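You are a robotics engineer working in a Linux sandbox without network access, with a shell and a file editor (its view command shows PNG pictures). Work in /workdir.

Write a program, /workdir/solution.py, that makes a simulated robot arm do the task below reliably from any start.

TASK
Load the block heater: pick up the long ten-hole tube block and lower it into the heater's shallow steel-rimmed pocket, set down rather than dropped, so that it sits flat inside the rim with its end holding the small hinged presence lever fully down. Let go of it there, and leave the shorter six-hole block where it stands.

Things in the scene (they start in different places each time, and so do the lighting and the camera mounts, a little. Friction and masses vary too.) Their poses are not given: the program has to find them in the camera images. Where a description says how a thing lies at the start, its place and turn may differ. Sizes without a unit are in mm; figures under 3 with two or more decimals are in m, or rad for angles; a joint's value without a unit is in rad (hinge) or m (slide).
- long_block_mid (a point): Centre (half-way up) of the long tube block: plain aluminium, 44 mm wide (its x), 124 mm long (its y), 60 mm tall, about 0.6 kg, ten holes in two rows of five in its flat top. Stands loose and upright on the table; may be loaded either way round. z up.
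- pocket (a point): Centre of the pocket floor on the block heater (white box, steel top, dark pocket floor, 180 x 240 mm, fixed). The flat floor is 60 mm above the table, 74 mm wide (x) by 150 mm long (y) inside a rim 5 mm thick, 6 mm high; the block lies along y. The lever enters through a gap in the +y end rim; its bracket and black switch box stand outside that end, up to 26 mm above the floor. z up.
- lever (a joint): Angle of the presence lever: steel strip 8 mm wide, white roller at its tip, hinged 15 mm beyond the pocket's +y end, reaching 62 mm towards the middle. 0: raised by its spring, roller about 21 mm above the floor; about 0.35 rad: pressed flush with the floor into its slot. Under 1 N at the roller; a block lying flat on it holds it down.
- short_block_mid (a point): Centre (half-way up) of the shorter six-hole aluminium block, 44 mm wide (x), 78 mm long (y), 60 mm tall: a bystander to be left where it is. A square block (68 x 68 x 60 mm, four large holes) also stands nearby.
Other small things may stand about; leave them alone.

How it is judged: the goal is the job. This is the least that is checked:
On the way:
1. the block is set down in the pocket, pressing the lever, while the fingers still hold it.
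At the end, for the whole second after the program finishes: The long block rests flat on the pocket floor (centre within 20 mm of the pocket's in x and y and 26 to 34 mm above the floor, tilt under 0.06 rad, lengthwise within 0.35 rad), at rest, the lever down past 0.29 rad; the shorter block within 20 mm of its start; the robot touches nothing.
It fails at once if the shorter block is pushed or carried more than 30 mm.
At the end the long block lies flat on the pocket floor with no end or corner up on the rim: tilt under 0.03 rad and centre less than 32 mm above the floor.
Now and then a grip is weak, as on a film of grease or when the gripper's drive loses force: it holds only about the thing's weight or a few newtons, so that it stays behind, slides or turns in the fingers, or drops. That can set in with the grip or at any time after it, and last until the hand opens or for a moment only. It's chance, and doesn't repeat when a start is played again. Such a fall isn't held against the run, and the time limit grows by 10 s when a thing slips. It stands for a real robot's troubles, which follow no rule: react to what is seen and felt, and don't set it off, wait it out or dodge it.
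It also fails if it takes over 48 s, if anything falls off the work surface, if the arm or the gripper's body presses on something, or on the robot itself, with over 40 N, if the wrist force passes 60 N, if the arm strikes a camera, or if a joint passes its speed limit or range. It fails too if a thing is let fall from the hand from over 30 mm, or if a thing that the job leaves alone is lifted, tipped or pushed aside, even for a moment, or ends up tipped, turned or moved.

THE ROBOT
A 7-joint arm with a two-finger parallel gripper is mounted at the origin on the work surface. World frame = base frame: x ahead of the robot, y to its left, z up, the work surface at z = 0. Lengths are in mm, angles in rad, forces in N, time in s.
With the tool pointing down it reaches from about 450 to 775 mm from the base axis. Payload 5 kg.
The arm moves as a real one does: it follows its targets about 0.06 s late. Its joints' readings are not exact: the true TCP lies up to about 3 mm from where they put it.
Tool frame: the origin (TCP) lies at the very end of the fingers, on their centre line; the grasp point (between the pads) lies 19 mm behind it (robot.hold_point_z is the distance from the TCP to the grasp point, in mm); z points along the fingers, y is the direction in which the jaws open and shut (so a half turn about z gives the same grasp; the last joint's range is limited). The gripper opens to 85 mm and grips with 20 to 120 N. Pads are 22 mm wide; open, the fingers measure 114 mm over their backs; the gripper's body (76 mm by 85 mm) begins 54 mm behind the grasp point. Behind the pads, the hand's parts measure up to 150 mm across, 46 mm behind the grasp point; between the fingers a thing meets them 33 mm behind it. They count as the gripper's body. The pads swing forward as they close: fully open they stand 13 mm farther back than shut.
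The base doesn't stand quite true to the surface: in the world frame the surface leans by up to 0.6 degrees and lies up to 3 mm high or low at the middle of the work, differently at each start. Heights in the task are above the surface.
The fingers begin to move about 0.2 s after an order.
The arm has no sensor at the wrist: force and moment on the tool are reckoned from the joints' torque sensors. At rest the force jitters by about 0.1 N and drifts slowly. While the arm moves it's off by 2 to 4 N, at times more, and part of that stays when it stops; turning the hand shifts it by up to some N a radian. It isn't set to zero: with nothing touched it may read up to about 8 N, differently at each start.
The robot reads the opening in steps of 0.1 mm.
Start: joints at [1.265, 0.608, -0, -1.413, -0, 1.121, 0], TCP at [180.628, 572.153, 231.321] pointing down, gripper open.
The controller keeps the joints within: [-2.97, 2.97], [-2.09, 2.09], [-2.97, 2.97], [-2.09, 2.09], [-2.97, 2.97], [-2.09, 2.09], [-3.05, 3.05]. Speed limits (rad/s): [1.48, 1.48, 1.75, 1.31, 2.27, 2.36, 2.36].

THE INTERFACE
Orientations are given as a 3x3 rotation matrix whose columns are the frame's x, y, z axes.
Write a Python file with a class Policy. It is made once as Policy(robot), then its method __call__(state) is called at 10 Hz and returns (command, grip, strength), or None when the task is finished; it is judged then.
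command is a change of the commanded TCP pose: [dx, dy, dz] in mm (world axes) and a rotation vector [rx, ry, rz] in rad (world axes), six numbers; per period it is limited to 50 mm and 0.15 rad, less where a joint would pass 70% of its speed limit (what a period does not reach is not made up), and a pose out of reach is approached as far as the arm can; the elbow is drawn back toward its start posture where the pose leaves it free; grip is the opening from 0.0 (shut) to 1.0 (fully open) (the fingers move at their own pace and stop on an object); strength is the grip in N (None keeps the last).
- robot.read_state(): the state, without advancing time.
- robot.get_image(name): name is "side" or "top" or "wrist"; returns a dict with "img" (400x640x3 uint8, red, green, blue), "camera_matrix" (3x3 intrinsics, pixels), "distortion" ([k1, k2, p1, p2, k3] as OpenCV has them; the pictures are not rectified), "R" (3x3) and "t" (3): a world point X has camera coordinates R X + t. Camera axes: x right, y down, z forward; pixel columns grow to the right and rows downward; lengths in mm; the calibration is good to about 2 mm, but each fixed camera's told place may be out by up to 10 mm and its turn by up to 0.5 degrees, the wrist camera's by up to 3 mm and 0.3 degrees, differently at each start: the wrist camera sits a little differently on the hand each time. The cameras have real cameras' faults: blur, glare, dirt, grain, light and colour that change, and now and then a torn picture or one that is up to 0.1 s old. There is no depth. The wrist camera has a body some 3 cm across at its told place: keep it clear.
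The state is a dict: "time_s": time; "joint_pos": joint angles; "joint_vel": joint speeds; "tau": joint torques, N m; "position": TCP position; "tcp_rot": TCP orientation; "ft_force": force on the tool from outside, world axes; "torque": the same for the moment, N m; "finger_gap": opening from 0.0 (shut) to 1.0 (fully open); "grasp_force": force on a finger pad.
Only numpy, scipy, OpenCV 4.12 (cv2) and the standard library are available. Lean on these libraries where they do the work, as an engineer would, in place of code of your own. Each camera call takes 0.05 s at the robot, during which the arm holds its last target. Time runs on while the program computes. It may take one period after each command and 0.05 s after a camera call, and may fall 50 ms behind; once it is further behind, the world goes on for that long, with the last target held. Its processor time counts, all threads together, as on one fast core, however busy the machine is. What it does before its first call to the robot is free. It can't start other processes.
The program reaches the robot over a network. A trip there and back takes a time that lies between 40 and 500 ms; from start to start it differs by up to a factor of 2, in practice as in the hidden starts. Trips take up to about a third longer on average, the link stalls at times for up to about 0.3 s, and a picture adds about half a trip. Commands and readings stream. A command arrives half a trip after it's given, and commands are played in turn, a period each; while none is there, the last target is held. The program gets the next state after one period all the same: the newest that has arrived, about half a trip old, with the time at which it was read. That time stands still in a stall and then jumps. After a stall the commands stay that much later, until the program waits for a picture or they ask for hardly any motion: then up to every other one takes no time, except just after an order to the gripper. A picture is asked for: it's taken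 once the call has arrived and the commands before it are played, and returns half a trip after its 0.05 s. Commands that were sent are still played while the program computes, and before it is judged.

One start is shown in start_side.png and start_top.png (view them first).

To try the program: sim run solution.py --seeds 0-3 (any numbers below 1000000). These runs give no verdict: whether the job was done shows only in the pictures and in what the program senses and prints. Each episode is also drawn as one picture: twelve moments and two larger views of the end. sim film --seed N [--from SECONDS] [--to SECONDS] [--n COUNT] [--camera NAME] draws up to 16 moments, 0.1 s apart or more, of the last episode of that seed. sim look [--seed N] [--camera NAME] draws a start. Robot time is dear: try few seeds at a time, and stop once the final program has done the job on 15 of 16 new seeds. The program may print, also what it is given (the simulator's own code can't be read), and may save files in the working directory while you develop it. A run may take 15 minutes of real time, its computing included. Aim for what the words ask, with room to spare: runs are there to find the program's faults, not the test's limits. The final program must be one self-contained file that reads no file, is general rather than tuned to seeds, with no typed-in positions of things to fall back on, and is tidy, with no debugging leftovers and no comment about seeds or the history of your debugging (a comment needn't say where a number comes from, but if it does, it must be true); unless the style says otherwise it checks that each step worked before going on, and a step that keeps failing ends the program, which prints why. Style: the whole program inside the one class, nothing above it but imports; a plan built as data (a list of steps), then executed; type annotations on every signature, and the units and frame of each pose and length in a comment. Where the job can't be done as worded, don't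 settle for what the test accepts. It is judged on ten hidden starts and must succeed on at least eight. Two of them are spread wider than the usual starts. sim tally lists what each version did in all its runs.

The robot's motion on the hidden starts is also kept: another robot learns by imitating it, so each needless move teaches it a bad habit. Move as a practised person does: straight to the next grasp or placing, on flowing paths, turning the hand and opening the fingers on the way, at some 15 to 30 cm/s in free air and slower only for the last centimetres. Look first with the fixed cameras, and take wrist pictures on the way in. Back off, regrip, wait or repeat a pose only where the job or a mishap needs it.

View /workdir/start_side.png

View /workdir/start_top.png

```bash
cd /workdir; ls -la; sim --help; sim run --help; sim look --help; sim film --help; python -V; nproc
```

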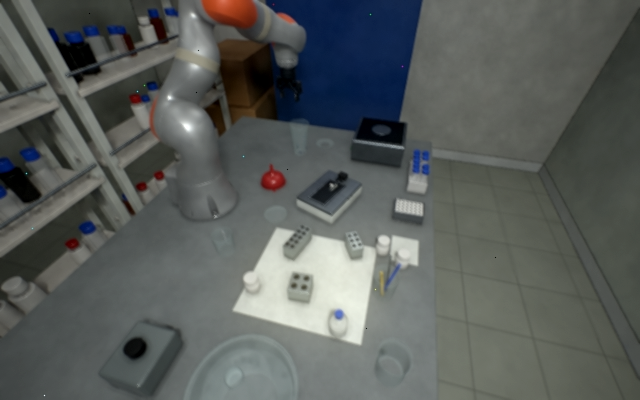

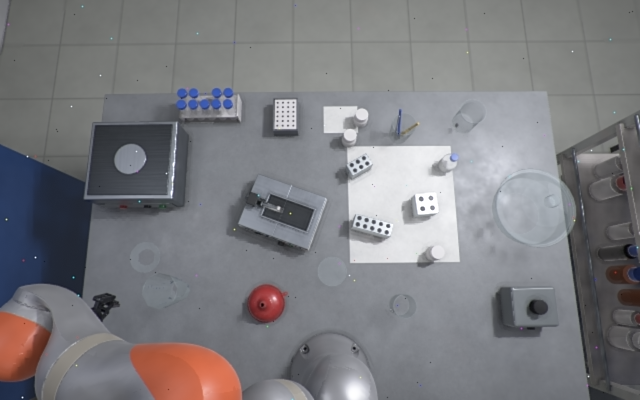

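```text
total 532
drwxr-xr-x  3 agent agent   4096 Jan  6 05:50 .
drwxr-xr-x 23 root  root    4096 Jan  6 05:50 ..
drwxr-xr-x  2 agent agent   4096 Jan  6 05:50 pics
-rw-r--r--  1 agent agent 282991 Jan  1  1970 start_side.png
-rw-r--r--  1 agent agent 242208 Jan  1  1970 start_top.png
usage: sim [-h] {run,look,film,tally} ...

positional arguments:
  {run,look,film,tally}

options:
  -h, --help            show this help message and exit
usage: sim run [-h] [--seeds SEEDS] [--film] program

positional arguments:
  program

options:
  -h, --help     show this help message and exit
  --seeds SEEDS
  --film
usage: sim look [-h] [--seed SEED] [--camera CAMERA]

options:
  -h, --help       show this help message and exit
  --seed SEED
  --camera CAMERA
usage: sim film [-h] [--seed SEED] [--from START] [--to STOP] [--n N]
                [--camera CAMERA]

options:
  -h, --help       show this help message and exit
  --seed SEED
  --from START
  --to STOP
  --n N
  --camera CAMERA
Python 3.13.15
4
```

```bash
cd /workdir; for s in 0 1 2 3 4 5; do sim look --seed $s --camera top; done; sim look --seed 0 --camera wrist; sim look --seed 0; ls pics; sim tally
```

```text
picture: /workdir/pics/look_1.png
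picture: /workdir/pics/look_2.png
picture: /workdir/pics/look_3.png
picture: /workdir/pics/look_4.png
picture: /workdir/pics/look_5.png
picture: /workdir/pics/look_6.png
picture: /workdir/pics/look_7.png
picture: /workdir/pics/look_8.png
look_1.png
look_2.png
look_3.png
look_4.png
look_5.png
look_6.png
look_7.png
look_8.png
no runs yet
```

```bash
cd /workdir; python -c "
import cv2,numpy as np
im=[cv2.imread(f'pics/look_{i}.png') for i in range(1,9)]
print([i.shape for i in im])
cv2.imwrite('m.png',np.vstack([np.hstack(im[i:i+2]) for i in (0,2,4)]))
"
```

View /workdir/m.png

View /workdir/pics/look_7.png

```text
[(400, 640, 3), (400, 640, 3), (400, 640, 3), (400, 640, 3), (400, 640, 3), (400, 640, 3), (400, 640, 3), (400, 640, 3)]
```

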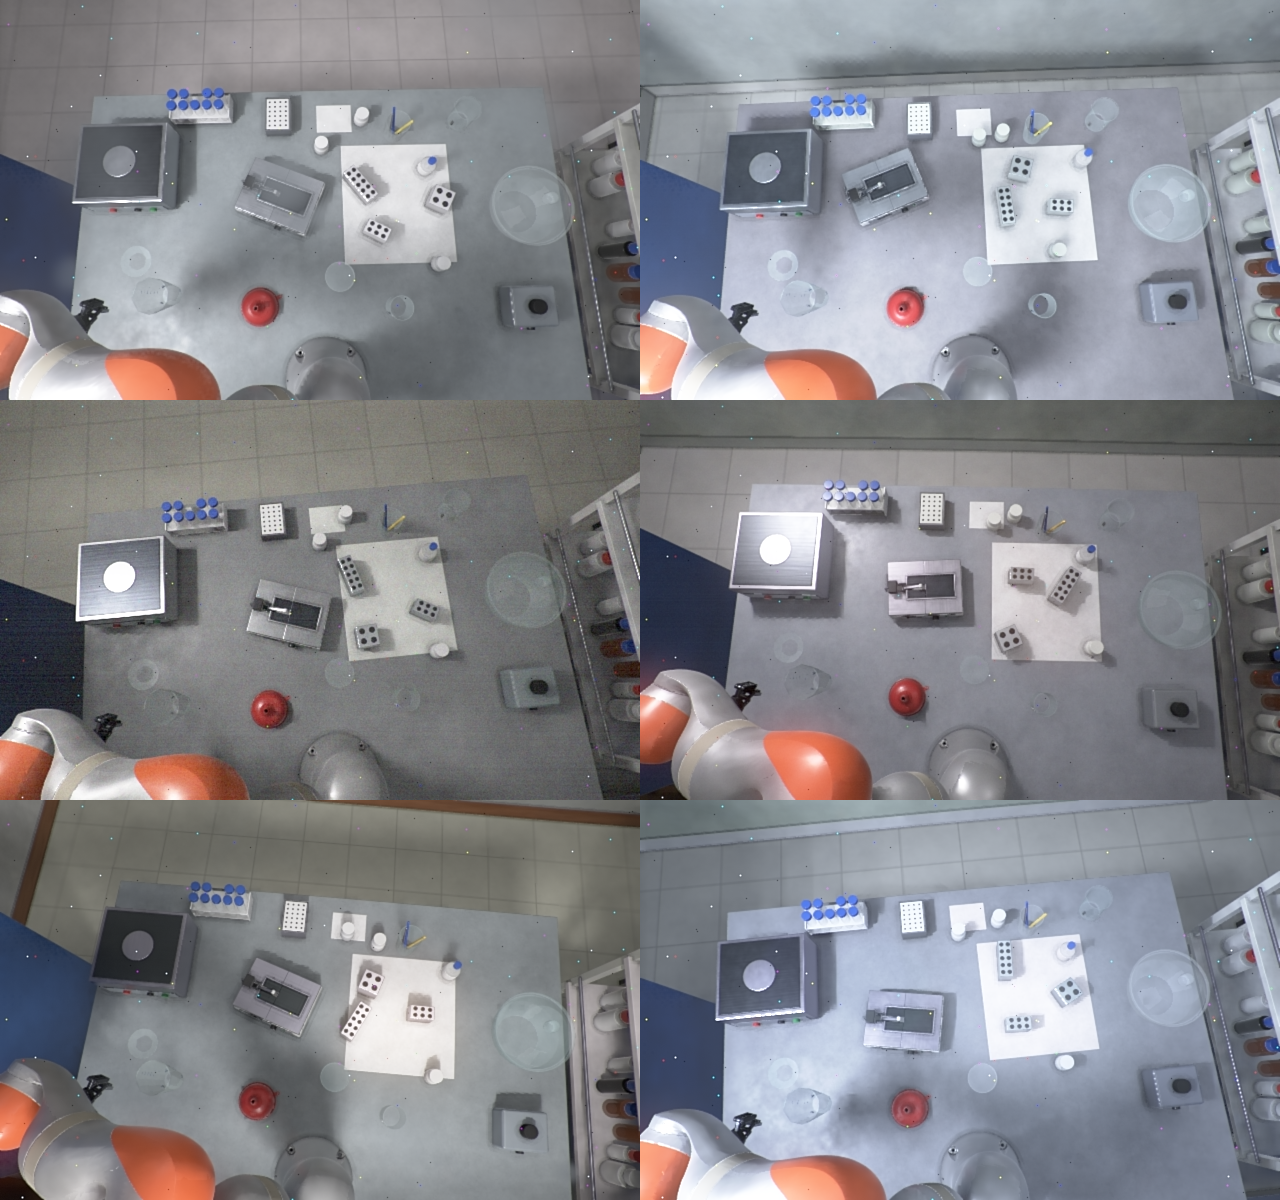

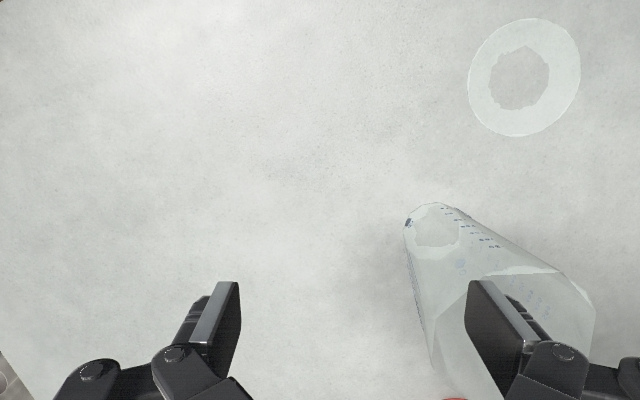

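```bash
cd /workdir; mkdir -p d; cat > probe0.py <<'E'
import numpy as np, pickle, time
class Policy:
    def __init__(s, robot):
        s.r=robot; print([a for a in dir(robot) if not a.startswith('_')], robot.hold_point_z)
    def __call__(s, st):
        np.set_printoptions(precision=3,suppress=True)
        print(st)
        out={'st':st}
        for n in ('top','side','wrist'):
            c=s.r.get_image(n); out[n]=c
            print(n,{k:v for k,v in c.items() if k!='img'}, 'pos',-c['R'].T@c['t'], s.r.read_state()['time_s'])
        R=st['tcp_rot']; print('cam in tool',R.T@(-c['R'].T@c['t']-st['position']), R.T@c['R'].T)
        pickle.dump(out,open(f'd/p0_{int(time.time()*1000)}.pkl','wb'))
        return None
E
sim run probe0.py --seeds 0-1; ls d
```

```text
seed 0: ran (1.69 s)
  peaks (forces smoothed over 0.04 s; joint_speed as a share of its limit): {'wrist_N': 0.03, 'joint_speed': 0.0}
  printed:
    ['IKError', 'get_image', 'hold_point_z', 'read_state'] 18.700000000000003
    {'time_s': 0.0, 'joint_pos': array([ 1.265,  0.608,  0.   , -1.413,  0.   ,  1.121,  0.   ]), 'joint_vel': array([-0.003, -0.001, -0.003, -0.   ,  0.002,  0.005,  0.   ]), 'tau': array([  0.864, -61.096,   0.519,  24.029,  -0.148,   1.011,  -0.151]), 'position': array([180.628, 572.156, 231.322]), 'tcp_rot': array([[ 0.301,  0.954, -0.   ],
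           [ 0.954, -0.301,  0.   ],
           [ 0.   , -0.   , -1.   ]]), 'ft_force': array([ 2.409,  3.038, -4.986]), 'torque': array([ 0.377, -0.613, -0.194]), 'grasp_force': 0.0, 'finger_gap': 0.9994262295081966}
    top {'camera_matrix': array([[388.57,   0.  , 314.81],
           [  0.  , 388.52, 204.15],
           [  0.  ,   0.  ,   1.  ]]), 'distortion': array([-0.05 ,  0.052, -0.   ,  0.001, -0.015]), 'R': array([[-0.028, -1.   , -0.008],
           [-0.978,  0.029, -0.207],
           [ 0.207,  0.002, -0.978]]), 't': array([  36.572,  532.48 , 1170.627])} pos [ 279.807   18.749 1255.626] 0.1083
    side {'camera_matrix': array([[290.244,   0.   , 327.533],
           [  0.   , 290.244, 199.106],
           [  0.   ,   0.   ,   1.   ]]), 'distortion': array([0., 0., 0., 0., 0.]), 'R': array([[ 0.971,  0.24 ,  0.006],
           [ 0.16 , -0.627, -0.762],
           [-0.179,  0.741, -0.647]]), 't': array([-515.555,   -4.845, 1265.459])} pos [ 727.7   -817.465  818.174] 0.2333
    wrist {'camera_matrix': array([[393.48,   0.  , 321.21],
           [  0.  , 393.06, 202.27],
           [  0.  ,   0.  ,   1.  ]]), 'distortion': array([-0.055,  0.059, -0.001,  0.001, -0.02 ]), 'R': array([[ 0.954, -0.301, -0.   ],
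           [-0.286, -0.906,  0.311],
           [-0.094, -0.296, -0.95 ]]), 't': array([ 10.859, 529.955, 566.669])} pos [194.209 651.619 373.845] 0.3667
    cam in tool [  79.865  -10.972 -142.522] [[ 0.    -0.95  -0.311]
     [ 1.     0.    -0.   ]
     [ 0.    -0.311  0.95 ]]
seed 1: ran (1.65 s)
  peaks (forces smoothed over 0.04 s; joint_speed as a share of its limit): {'wrist_N': 0.03, 'joint_speed': 0.0}
  printed:
    ['IKError', 'get_image', 'hold_point_z', 'read_state'] 18.700000000000003
    {'time_s': 0.0, 'joint_pos': array([ 1.265,  0.608,  0.   , -1.413,  0.   ,  1.121, -0.   ]), 'joint_vel': array([-0.002, -0.   ,  0.003,  0.003,  0.002,  0.003,  0.001]), 'tau': array([  0.431, -58.978,   0.041,  25.863,  -0.571,  -0.685,  -0.154]), 'position': array([180.627, 572.152, 231.319]), 'tcp_rot': array([[ 0.301,  0.954, -0.   ],
           [ 0.954, -0.301, -0.   ],
           [-0.   , -0.   , -1.   ]]), 'ft_force': array([ 0.012, -4.031, -1.316]), 'torque': array([-0.188,  0.051, -0.189]), 'grasp_force': 0.0, 'finger_gap': 0.9994262295081966}
    top {'camera_matrix': array([[388.57,   0.  , 314.81],
           [  0.  , 388.52, 204.15],
           [  0.  ,   0.  ,   1.  ]]), 'distortion': array([-0.05 ,  0.052, -0.   ,  0.001, -0.015]), 'R': array([[-0.039, -0.999, -0.01 ],
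           [-0.978,  0.041, -0.205],
           [ 0.206,  0.002, -0.979]]), 't': array([  61.575,  520.8  , 1191.397])} pos [ 266.789   38.199 1273.505] 0.1
    side {'camera_matrix': array([[290.244,   0.   , 327.533],
           [  0.   , 290.244, 199.106],
           [  0.   ,   0.   ,   1.   ]]), 'distortion': array([0., 0., 0., 0., 0.]), 'R': array([[ 0.976,  0.215, -0.031],
           [ 0.12 , -0.652, -0.749],
           [-0.182,  0.727, -0.662]]), 't': array([-518.195,   17.613, 1266.343])} pos [ 733.8   -798.188  834.802] 0.2167
    wrist {'camera_matrix': array([[393.48,   0.  , 321.21],
           [  0.  , 393.06, 202.27],
           [  0.  ,   0.  ,   1.  ]]), 'distortion': array([-0.055,  0.059, -0.001,  0.001, -0.02 ]), 'R': array([[ 0.954, -0.301, -0.   ],
           [-0.286, -0.906,  0.311],
           [-0.094, -0.296, -0.95 ]]), 't': array([ 10.859, 529.955, 566.669])} pos [194.209 651.619 373.845] 0.3333
    cam in tool [  79.868  -10.972 -142.526] [[ 0.    -0.95  -0.311]
     [ 1.     0.    -0.   ]
     [ 0.    -0.311  0.95 ]]
2 run
p0_1799214725683.pkl
p0_1799214726088.pkl
```

```bash
cd /workdir; cat > probe1.py <<'E'
import numpy as np, pickle, time
from scipy.spatial.transform import Rotation as Ro
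class Policy:
    def __init__(s, robot):
        s.r=robot; s.g=s.run(); s.out=[]; s.log=[]
    def __call__(s, st):
        s.st=st; s.log.append(st)
        return next(s.g,None)
    def pic(s,n):
        t=s.st['time_s']; c=s.r.get_image(n); s.out.append((n,c,s.r.read_state()))
    def mv(s,p,yaw,T,pics=()):
        p0=s.p.copy(); y0=s.yaw; n=int(T*10)
        for i in range(1,n+1):
            u=i/n; u=u*u*(3-2*u)
            q=p0+(np.array(p)-p0)*u; y=y0+(yaw-y0)*u
            d=np.r_[q-s.p,0,0,y-s.yaw]; s.p=q; s.yaw=y
            yield d,1.0,None
            if i in pics: s.pic('wrist')
        for i in range(3): yield np.zeros(6),1.0,None
    def run(s):
        s.p=s.st['position'].copy(); s.yaw=1.265
        s.pic('top'); s.pic('side')
        yield from s.mv([520,130,220],0.3,3,(22,25,28)); s.pic('wrist'); s.pic('wrist')
        yield from s.mv([540,-190,200],0.0,2,(10,)); s.pic('wrist'); s.pic('top')
        pickle.dump((s.out,s.log),open(f'd/p1_{int(time.time()*1000)}.pkl','wb'))
E
sim run probe1.py --seeds 0-2; ls d pics
```

```text
seed 0: ran (8.23 s)
  peaks (forces smoothed over 0.04 s; joint_speed as a share of its limit): {'wrist_N': 5.99, 'joint_speed': 0.3}
seed 1: ran (8.07 s)
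  peaks (forces smoothed over 0.04 s; joint_speed as a share of its limit): {'wrist_N': 6.15, 'joint_speed': 0.3}
seed 2: ran (8.25 s)
  peaks (forces smoothed over 0.04 s; joint_speed as a share of its limit): {'wrist_N': 5.92, 'joint_speed': 0.3}
seed 0 drawn, picture: /workdir/pics/film_5_0.png
seed 1 drawn, picture: /workdir/pics/film_5_1.png
seed 2 drawn, picture: /workdir/pics/film_5_2.png
3 run
d:
p0_1799214725683.pkl
p0_1799214726088.pkl
p1_1799214820373.pkl
p1_1799214820435.pkl
p1_1799214820567.pkl

pics:
film_5_0.png
film_5_1.png
film_5_2.png
look_1.png
look_2.png
look_3.png
look_4.png
look_5.png
look_6.png
look_7.png
look_8.png
```

```bash
cd /workdir; cat > util.py <<'E'
import numpy as np, cv2, pickle, glob
def proj(c,X):
    X=np.asarray(X,float); P=X.reshape(-1,3)@c['R'].T+c['t']
    x=P[:,0]/P[:,2];y=P[:,1]/P[:,2];r=x*x+y*y;k1,k2,p1,p2,k3=c['distortion'];K=c['camera_matrix']
    f=1+r*(k1+r*(k2+r*k3))
    return np.stack([K[0,0]*(x*f+2*p1*x*y+p2*(r+2*x*x))+K[0,2],K[1,1]*(y*f+p1*(r+2*y*y)+2*p2*x*y)+K[1,2]],-1).reshape(X.shape[:-1]+(2,))
def rect(c,cx,cy,yaw,w,h,res,z):
    u,v=np.meshgrid((np.arange(int(w/res))-w/res/2+.5)*res,-(np.arange(int(h/res))-h/res/2+.5)*res)
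    X=np.stack([cx+u*np.cos(yaw)-v*np.sin(yaw),cy+u*np.sin(yaw)+v*np.cos(yaw),0*u+z],-1)
    m=proj(c,X).astype(np.float32)
    return cv2.remap(c['img'],m[...,0],m[...,1],cv2.INTER_CUBIC)
E
python -c "
from util import *
rows=[];r2=[]
for f in sorted(glob.glob('d/p1*')):
    o,l=pickle.load(open(f,'rb'))
    print([(n,round(s['time_s'],2),s['position'].round(0)) for n,c,s in o])
    print(np.round([s['time_s'] for s in l],2))
    rows.append(np.hstack([o[i][1]['img'] for i in (3,5,8)]))
    r2.append(rect(o[0][1],560,-50,-np.pi/2,900,450,.8,60))
cv2.imwrite('m.png',np.vstack(rows)[...,::-1]);cv2.imwrite('m2.png',np.vstack(r2)[...,::-1])
"
```

View /workdir/m.png

View /workdir/m2.png

View /workdir/pics/film_5_0.png

```text
[('top', 0.1, array([181., 572., 231.])), ('side', 0.22, array([181., 572., 231.])), ('wrist', 2.53, array([460., 208., 222.])), ('wrist', 2.95, array([495., 163., 221.])), ('wrist', 3.37, array([516., 136., 220.])), ('wrist', 3.98, array([520., 130., 220.])), ('wrist', 4.1, array([520., 130., 220.])), ('wrist', 5.22, array([530., -30., 210.])), ('wrist', 6.63, array([ 540., -190.,  200.])), ('top', 6.75, array([ 540., -190.,  200.]))]
[0.   0.32 0.42 0.52 0.62 0.72 0.82 0.92 1.02 1.12 1.22 1.32 1.42 1.52
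 1.62 1.72 1.82 1.92 2.01 2.12 2.22 2.32 2.42 2.62 2.73 2.83 3.05 3.15
 3.25 3.47 3.57 3.67 3.76 3.87 4.2  4.3  4.4  4.5  4.6  4.7  4.8  4.9
 5.   5.1  5.32 5.42 5.52 5.62 5.72 5.82 5.91 6.02 6.12 6.22 6.32 6.42
 6.52]
[('top', 0.11, array([181., 572., 231.])), ('side', 0.23, array([181., 572., 231.])), ('wrist', 2.57, array([460., 208., 222.])), ('wrist', 3.0, array([495., 163., 221.])), ('wrist', 3.43, array([516., 136., 220.])), ('wrist', 4.08, array([520., 130., 220.])), ('wrist', 4.2, array([520., 130., 220.])), ('wrist', 5.34, array([530., -30., 210.])), ('wrist', 6.78, array([ 540., -190.,  200.])), ('top', 6.91, array([ 540., -190.,  200.]))]
[0.   0.33 0.43 0.53 0.63 0.73 0.83 0.93 1.03 1.13 1.23 1.33 1.43 1.53
 1.63 1.73 1.83 1.93 2.03 2.13 2.23 2.33 2.43 2.67 2.77 2.87 3.1  3.2
 3.3  3.53 3.63 3.73 3.83 3.93 4.3  4.4  4.5  4.6  4.7  4.8  4.9  5.
 5.1  5.2  5.44 5.54 5.64 5.74 5.84 5.94 6.04 6.14 6.24 6.34 6.44 6.54
 6.64]
[('top', 0.11, array([181., 572., 231.])), ('side', 0.23, array([181., 572., 231.])), ('wrist', 2.57, array([460., 208., 222.])), ('wrist', 3.01, array([495., 163., 221.])), ('wrist', 3.45, array([516., 135., 220.])), ('wrist', 4.08, array([520., 130., 220.])), ('wrist', 4.22, array([520., 130., 220.])), ('wrist', 5.36, array([530., -30., 210.])), ('wrist', 6.79, array([ 540., -190.,  200.])), ('top', 6.92, array([ 540., -190.,  200.]))]
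[0.   0.33 0.43 0.53 0.63 0.73 0.83 0.93 1.03 1.13 1.23 1.33 1.43 1.53
 1.63 1.73 1.83 1.93 2.03 2.13 2.23 2.33 2.43 2.67 2.77 2.87 3.11 3.21
 3.31 3.55 3.65 3.75 3.85 3.95 4.32 4.42 4.52 4.62 4.72 4.82 4.92 5.02
 5.12 5.22 5.46 5.56 5.66 5.76 5.86 5.96 6.06 6.16 6.26 6.36 6.46 6.56
 6.66]
```

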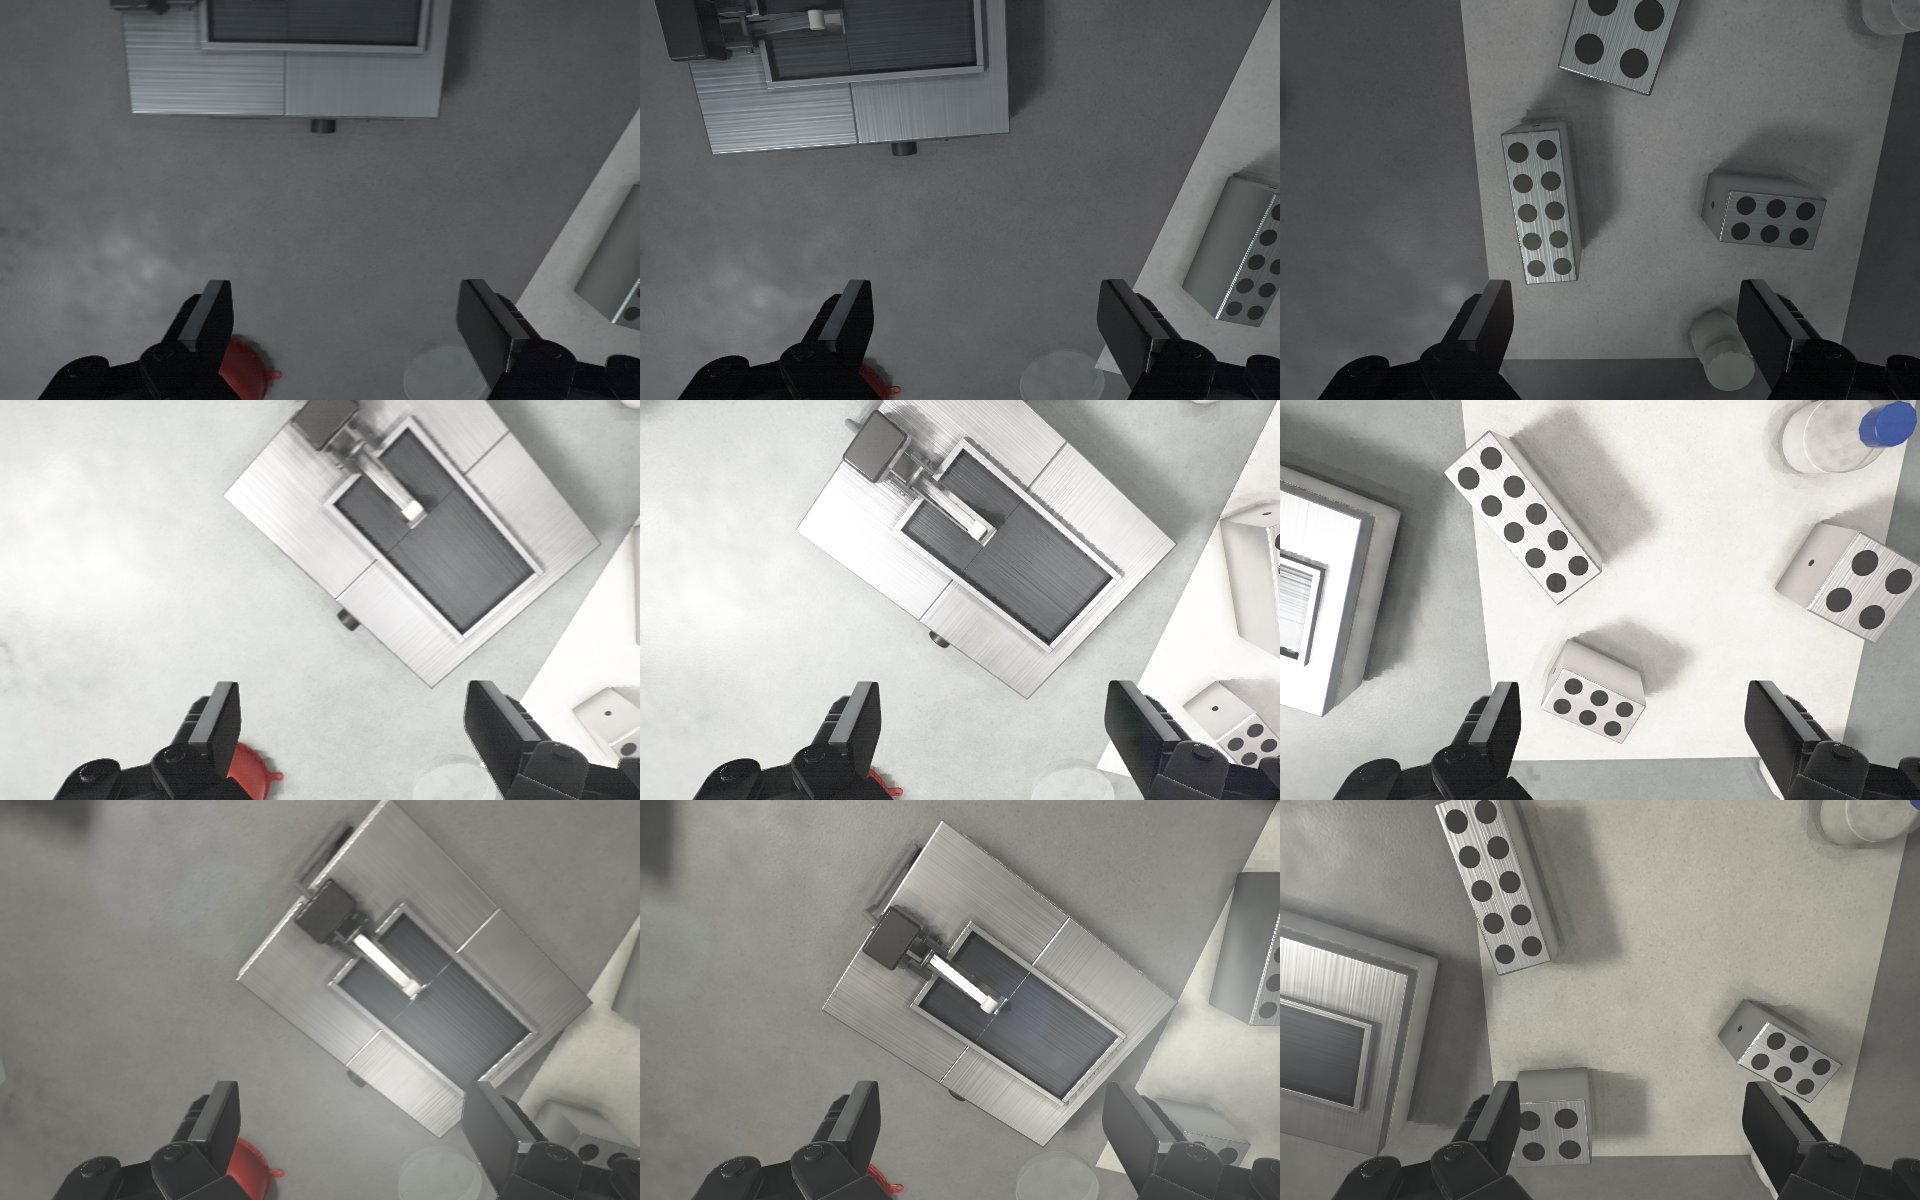

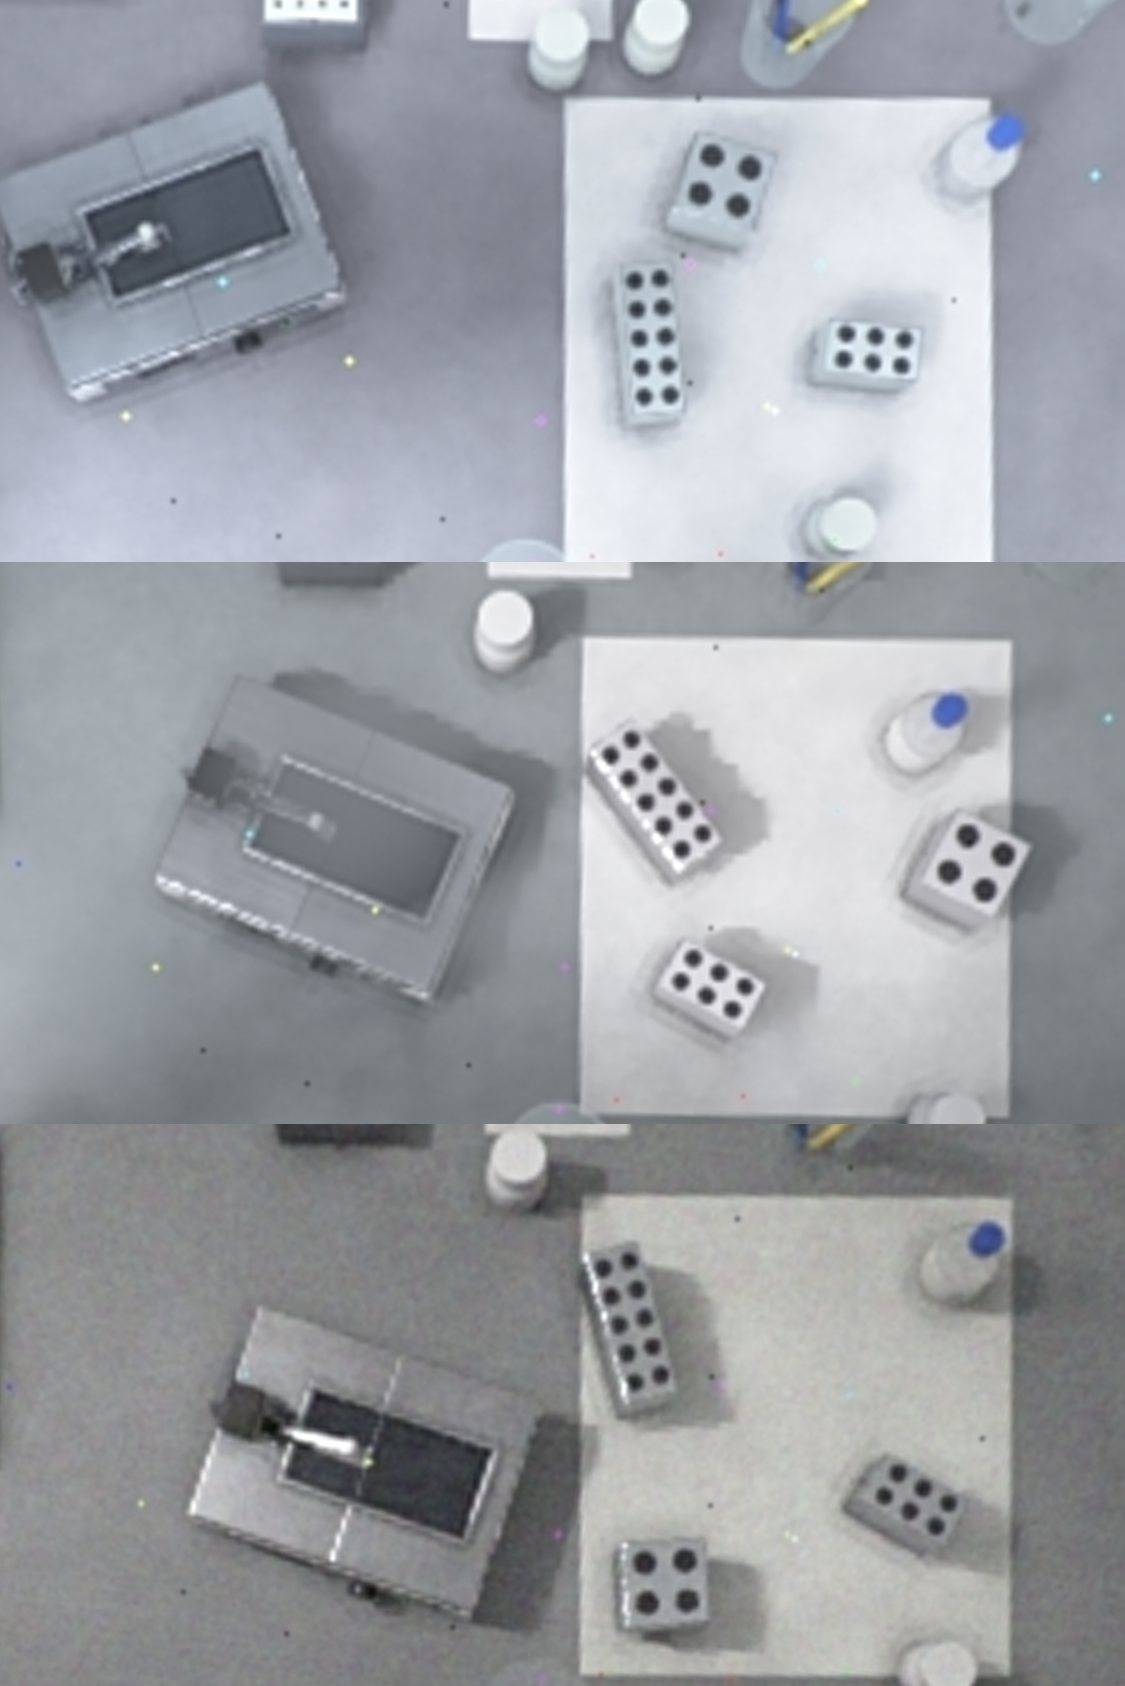

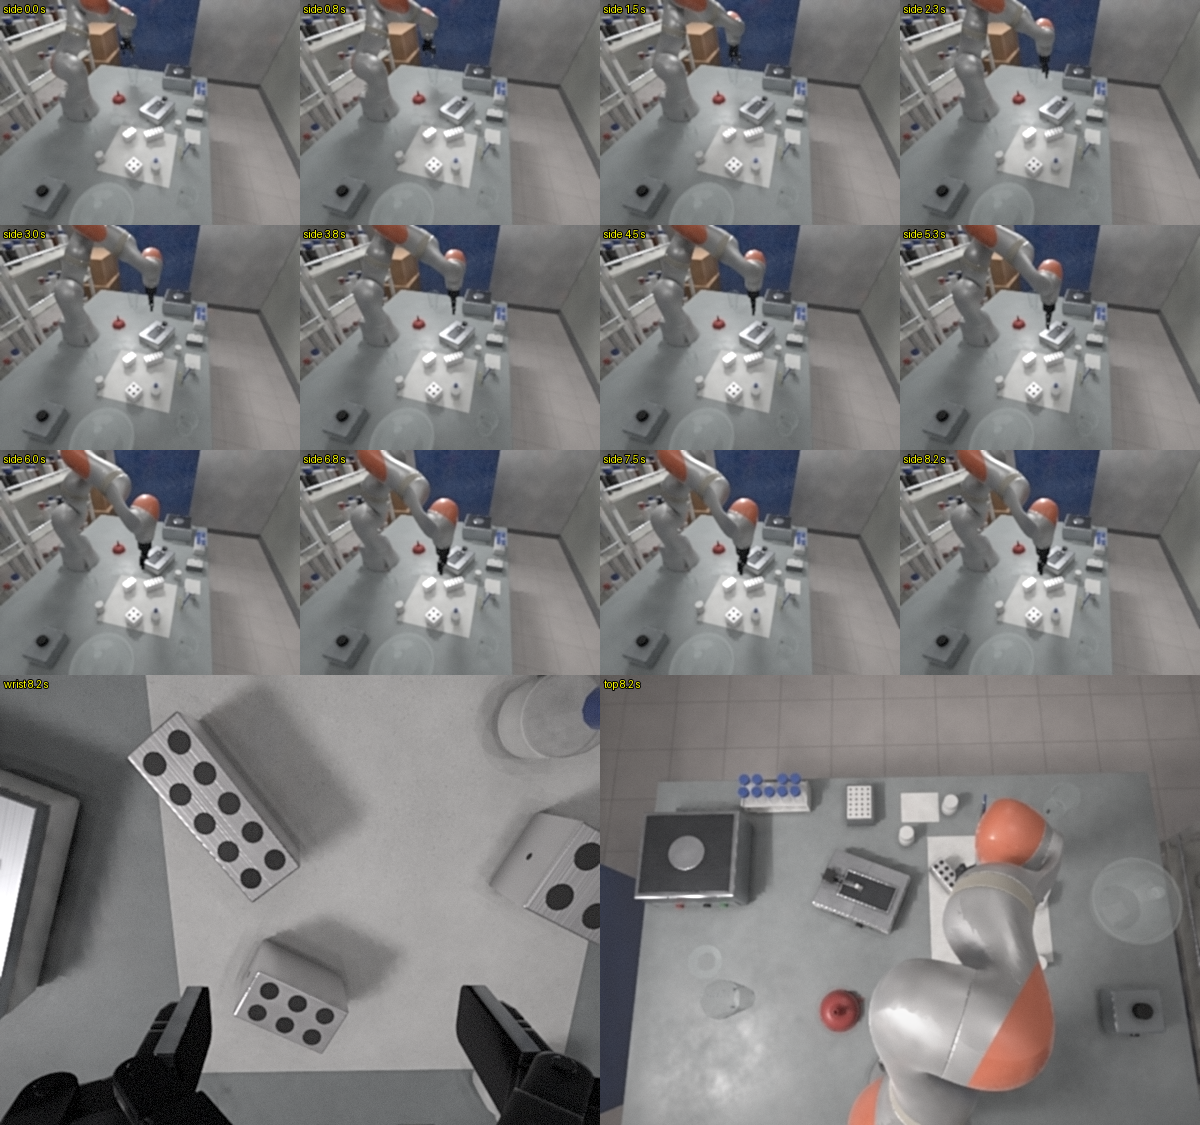

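```bash
cd /workdir; cat > meas.py <<'E'
from util import *
from scipy.optimize import least_squares
def back(c,uv,z):
    n=cv2.undistortPoints(np.array(uv,float).reshape(-1,1,2),c['camera_matrix'],c['distortion']).reshape(-1,2)
    d=np.c_[n,np.ones(len(n))]@c['R'];o=-c['R'].T@c['t']
    return o+d*((z-o[2])/d[:,2])[:,None]
fs=sorted(glob.glob('d/p1*')); out=[]
for f,cor in ((fs[1],[(962-640,449-400),(1113-640,575-400),(1049-640,639-400),(907-640,530-400)]),(fs[2],[(972-640,931-800),(1118-640,1039-800),(1061-640,1099-800),(918-640,1004-800)])):
    o,l=pickle.load(open(f,'rb')); c=o[5][1]
    P=back(c,cor,63); m=P.mean(0); d=P[0]+P[3]-P[1]-P[2]; yaw=np.arctan2(d[1],d[0])-np.pi/2
    print(m,yaw)
    im=rect(c,m[0],m[1],yaw,240,300,1/3,60).copy()
    for k in range(-120,121,10):
        cv2.line(im,(360+3*k,0),(360+3*k,20 if k%50==0 else 8),(255,0,0));cv2.line(im,(360+3*k,450),(360+3*k,460 if k%50==0 else 454),(255,0,0))
    for k in range(-150,151,10):
        cv2.line(im,(0,450+3*k),(20 if k%50==0 else 8,450+3*k),(255,0,0));cv2.line(im,(360,450+3*k),(370 if k%50==0 else 364,450+3*k),(255,0,0))
    out.append(im)
cv2.imwrite('m.png',np.hstack(out)[...,::-1])
for f in fs:
    o,l=pickle.load(open(f,'rb')); c=o[8][1]
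    im=cv2.cvtColor(rect(c,540,-190,0,400,400,.5,60),cv2.COLOR_RGB2GRAY)
    bg=cv2.morphologyEx(im,cv2.MORPH_CLOSE,np.ones((45,45),np.uint8))
    n,lab,st,ce=cv2.connectedComponentsWithStats((im<.6*bg).astype(np.uint8))
    k=(st[:,4]>400)&(st[:,4]<1400)&(abs(st[:,2]-st[:,3])<4)
    P=ce[k]*.5; D=np.linalg.norm(P[:,None]-P,axis=2)
    print(np.round(np.sqrt(st[k,4]/np.pi),1), np.sort(D[np.triu(D>0)&(D<27)]).round(1))
    print(np.array([s['ft_force'] for s in l])[::4].round(1).T)
E
python meas.py
```

View /workdir/m.png

```text
[549.72246171 111.01687167  63.        ] -0.3643019466041726
[497.79560781  84.57211606  63.        ] -0.3263362145246915
[15.  14.8 14.9 15.  14.9 14.7 14.9 15.  14.6 14.9 19.7 19.5 19.7 14.8
 14.9 14.9 15.1 15.1 14.7] [21.  21.  21.  21.  21.  21.1 21.1 21.1 23.5 23.5 23.5 23.5 23.5 23.6
 23.6 23.6 23.6 23.7 23.7 23.7]
[[ 0.  -0.2 -1.4 -1.  -2.8 -1.5 -3.1 -1.5 -2.3 -3.1 -1.9 -2.4 -3.6 -3.5
  -4.7]
 [-4.  -3.2 -2.3 -3.4 -3.6 -4.3 -2.9 -3.5 -2.  -0.7 -1.5  6.3 -3.7 -3.8
  -2.1]
 [-1.3 -1.4 -0.6 -0.5 -1.8 -2.1 -2.5 -2.  -2.4 -2.7 -0.9  0.7 -1.3 -1.5
  -1.5]]
[14.5 14.9 14.5 14.6 14.6 14.7 14.7 14.9 14.9 14.8 14.6 15.  14.8 14.9
 15.  15.  14.6 19.8 19.7] [21.2 21.2 21.2 21.2 21.2 21.2 21.3 21.3 23.6 23.6 23.6 23.7 23.7 23.7
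 23.7 23.7 23.7 23.7 23.7 23.7]
[[ 2.4  1.6  2.6  2.3  3.9  2.7  4.8  5.1  3.7  4.3  4.2  4.2  5.4  5.5
   5.8]
 [ 3.   4.   4.6  4.5  3.1  2.9  1.5  1.   1.1  2.5  2.2  9.5  0.6 -0.9
   1. ]
 [-5.  -5.8 -5.2 -5.5 -6.  -6.4 -6.2 -5.3 -6.1 -5.8 -6.1 -5.5 -6.  -6.9
  -5.8]]
[11.3 15.1 14.8 15.  14.9 14.7 14.4 14.9 14.9 19.4 14.5 14.5 19.7 19.3
 14.4 14.6 14.6 20.9 14.7 14.7 14.4] [20.7 20.7 20.8 20.8 20.8 20.8 20.8 20.9 23.1 23.2 23.2 23.2 23.2 23.2
 23.3 23.3 23.3 23.3 23.3 23.3]
[[-0.2  0.3 -0.7  0.1 -1.  -1.9  0.3  0.1 -0.1  0.4  0.  -2.5 -1.3  0.2
  -0.7]
 [-0.6  1.4 -0.8 -1.2 -2.  -1.1 -1.1 -3.2 -1.8  0.9 -0.7  8.5 -2.5 -3.
  -1.9]
 [-4.6 -4.5 -3.4 -5.2 -6.3 -4.4 -4.8 -4.2 -3.7 -2.9 -4.3 -3.3 -3.8 -4.8
  -5.1]]
```

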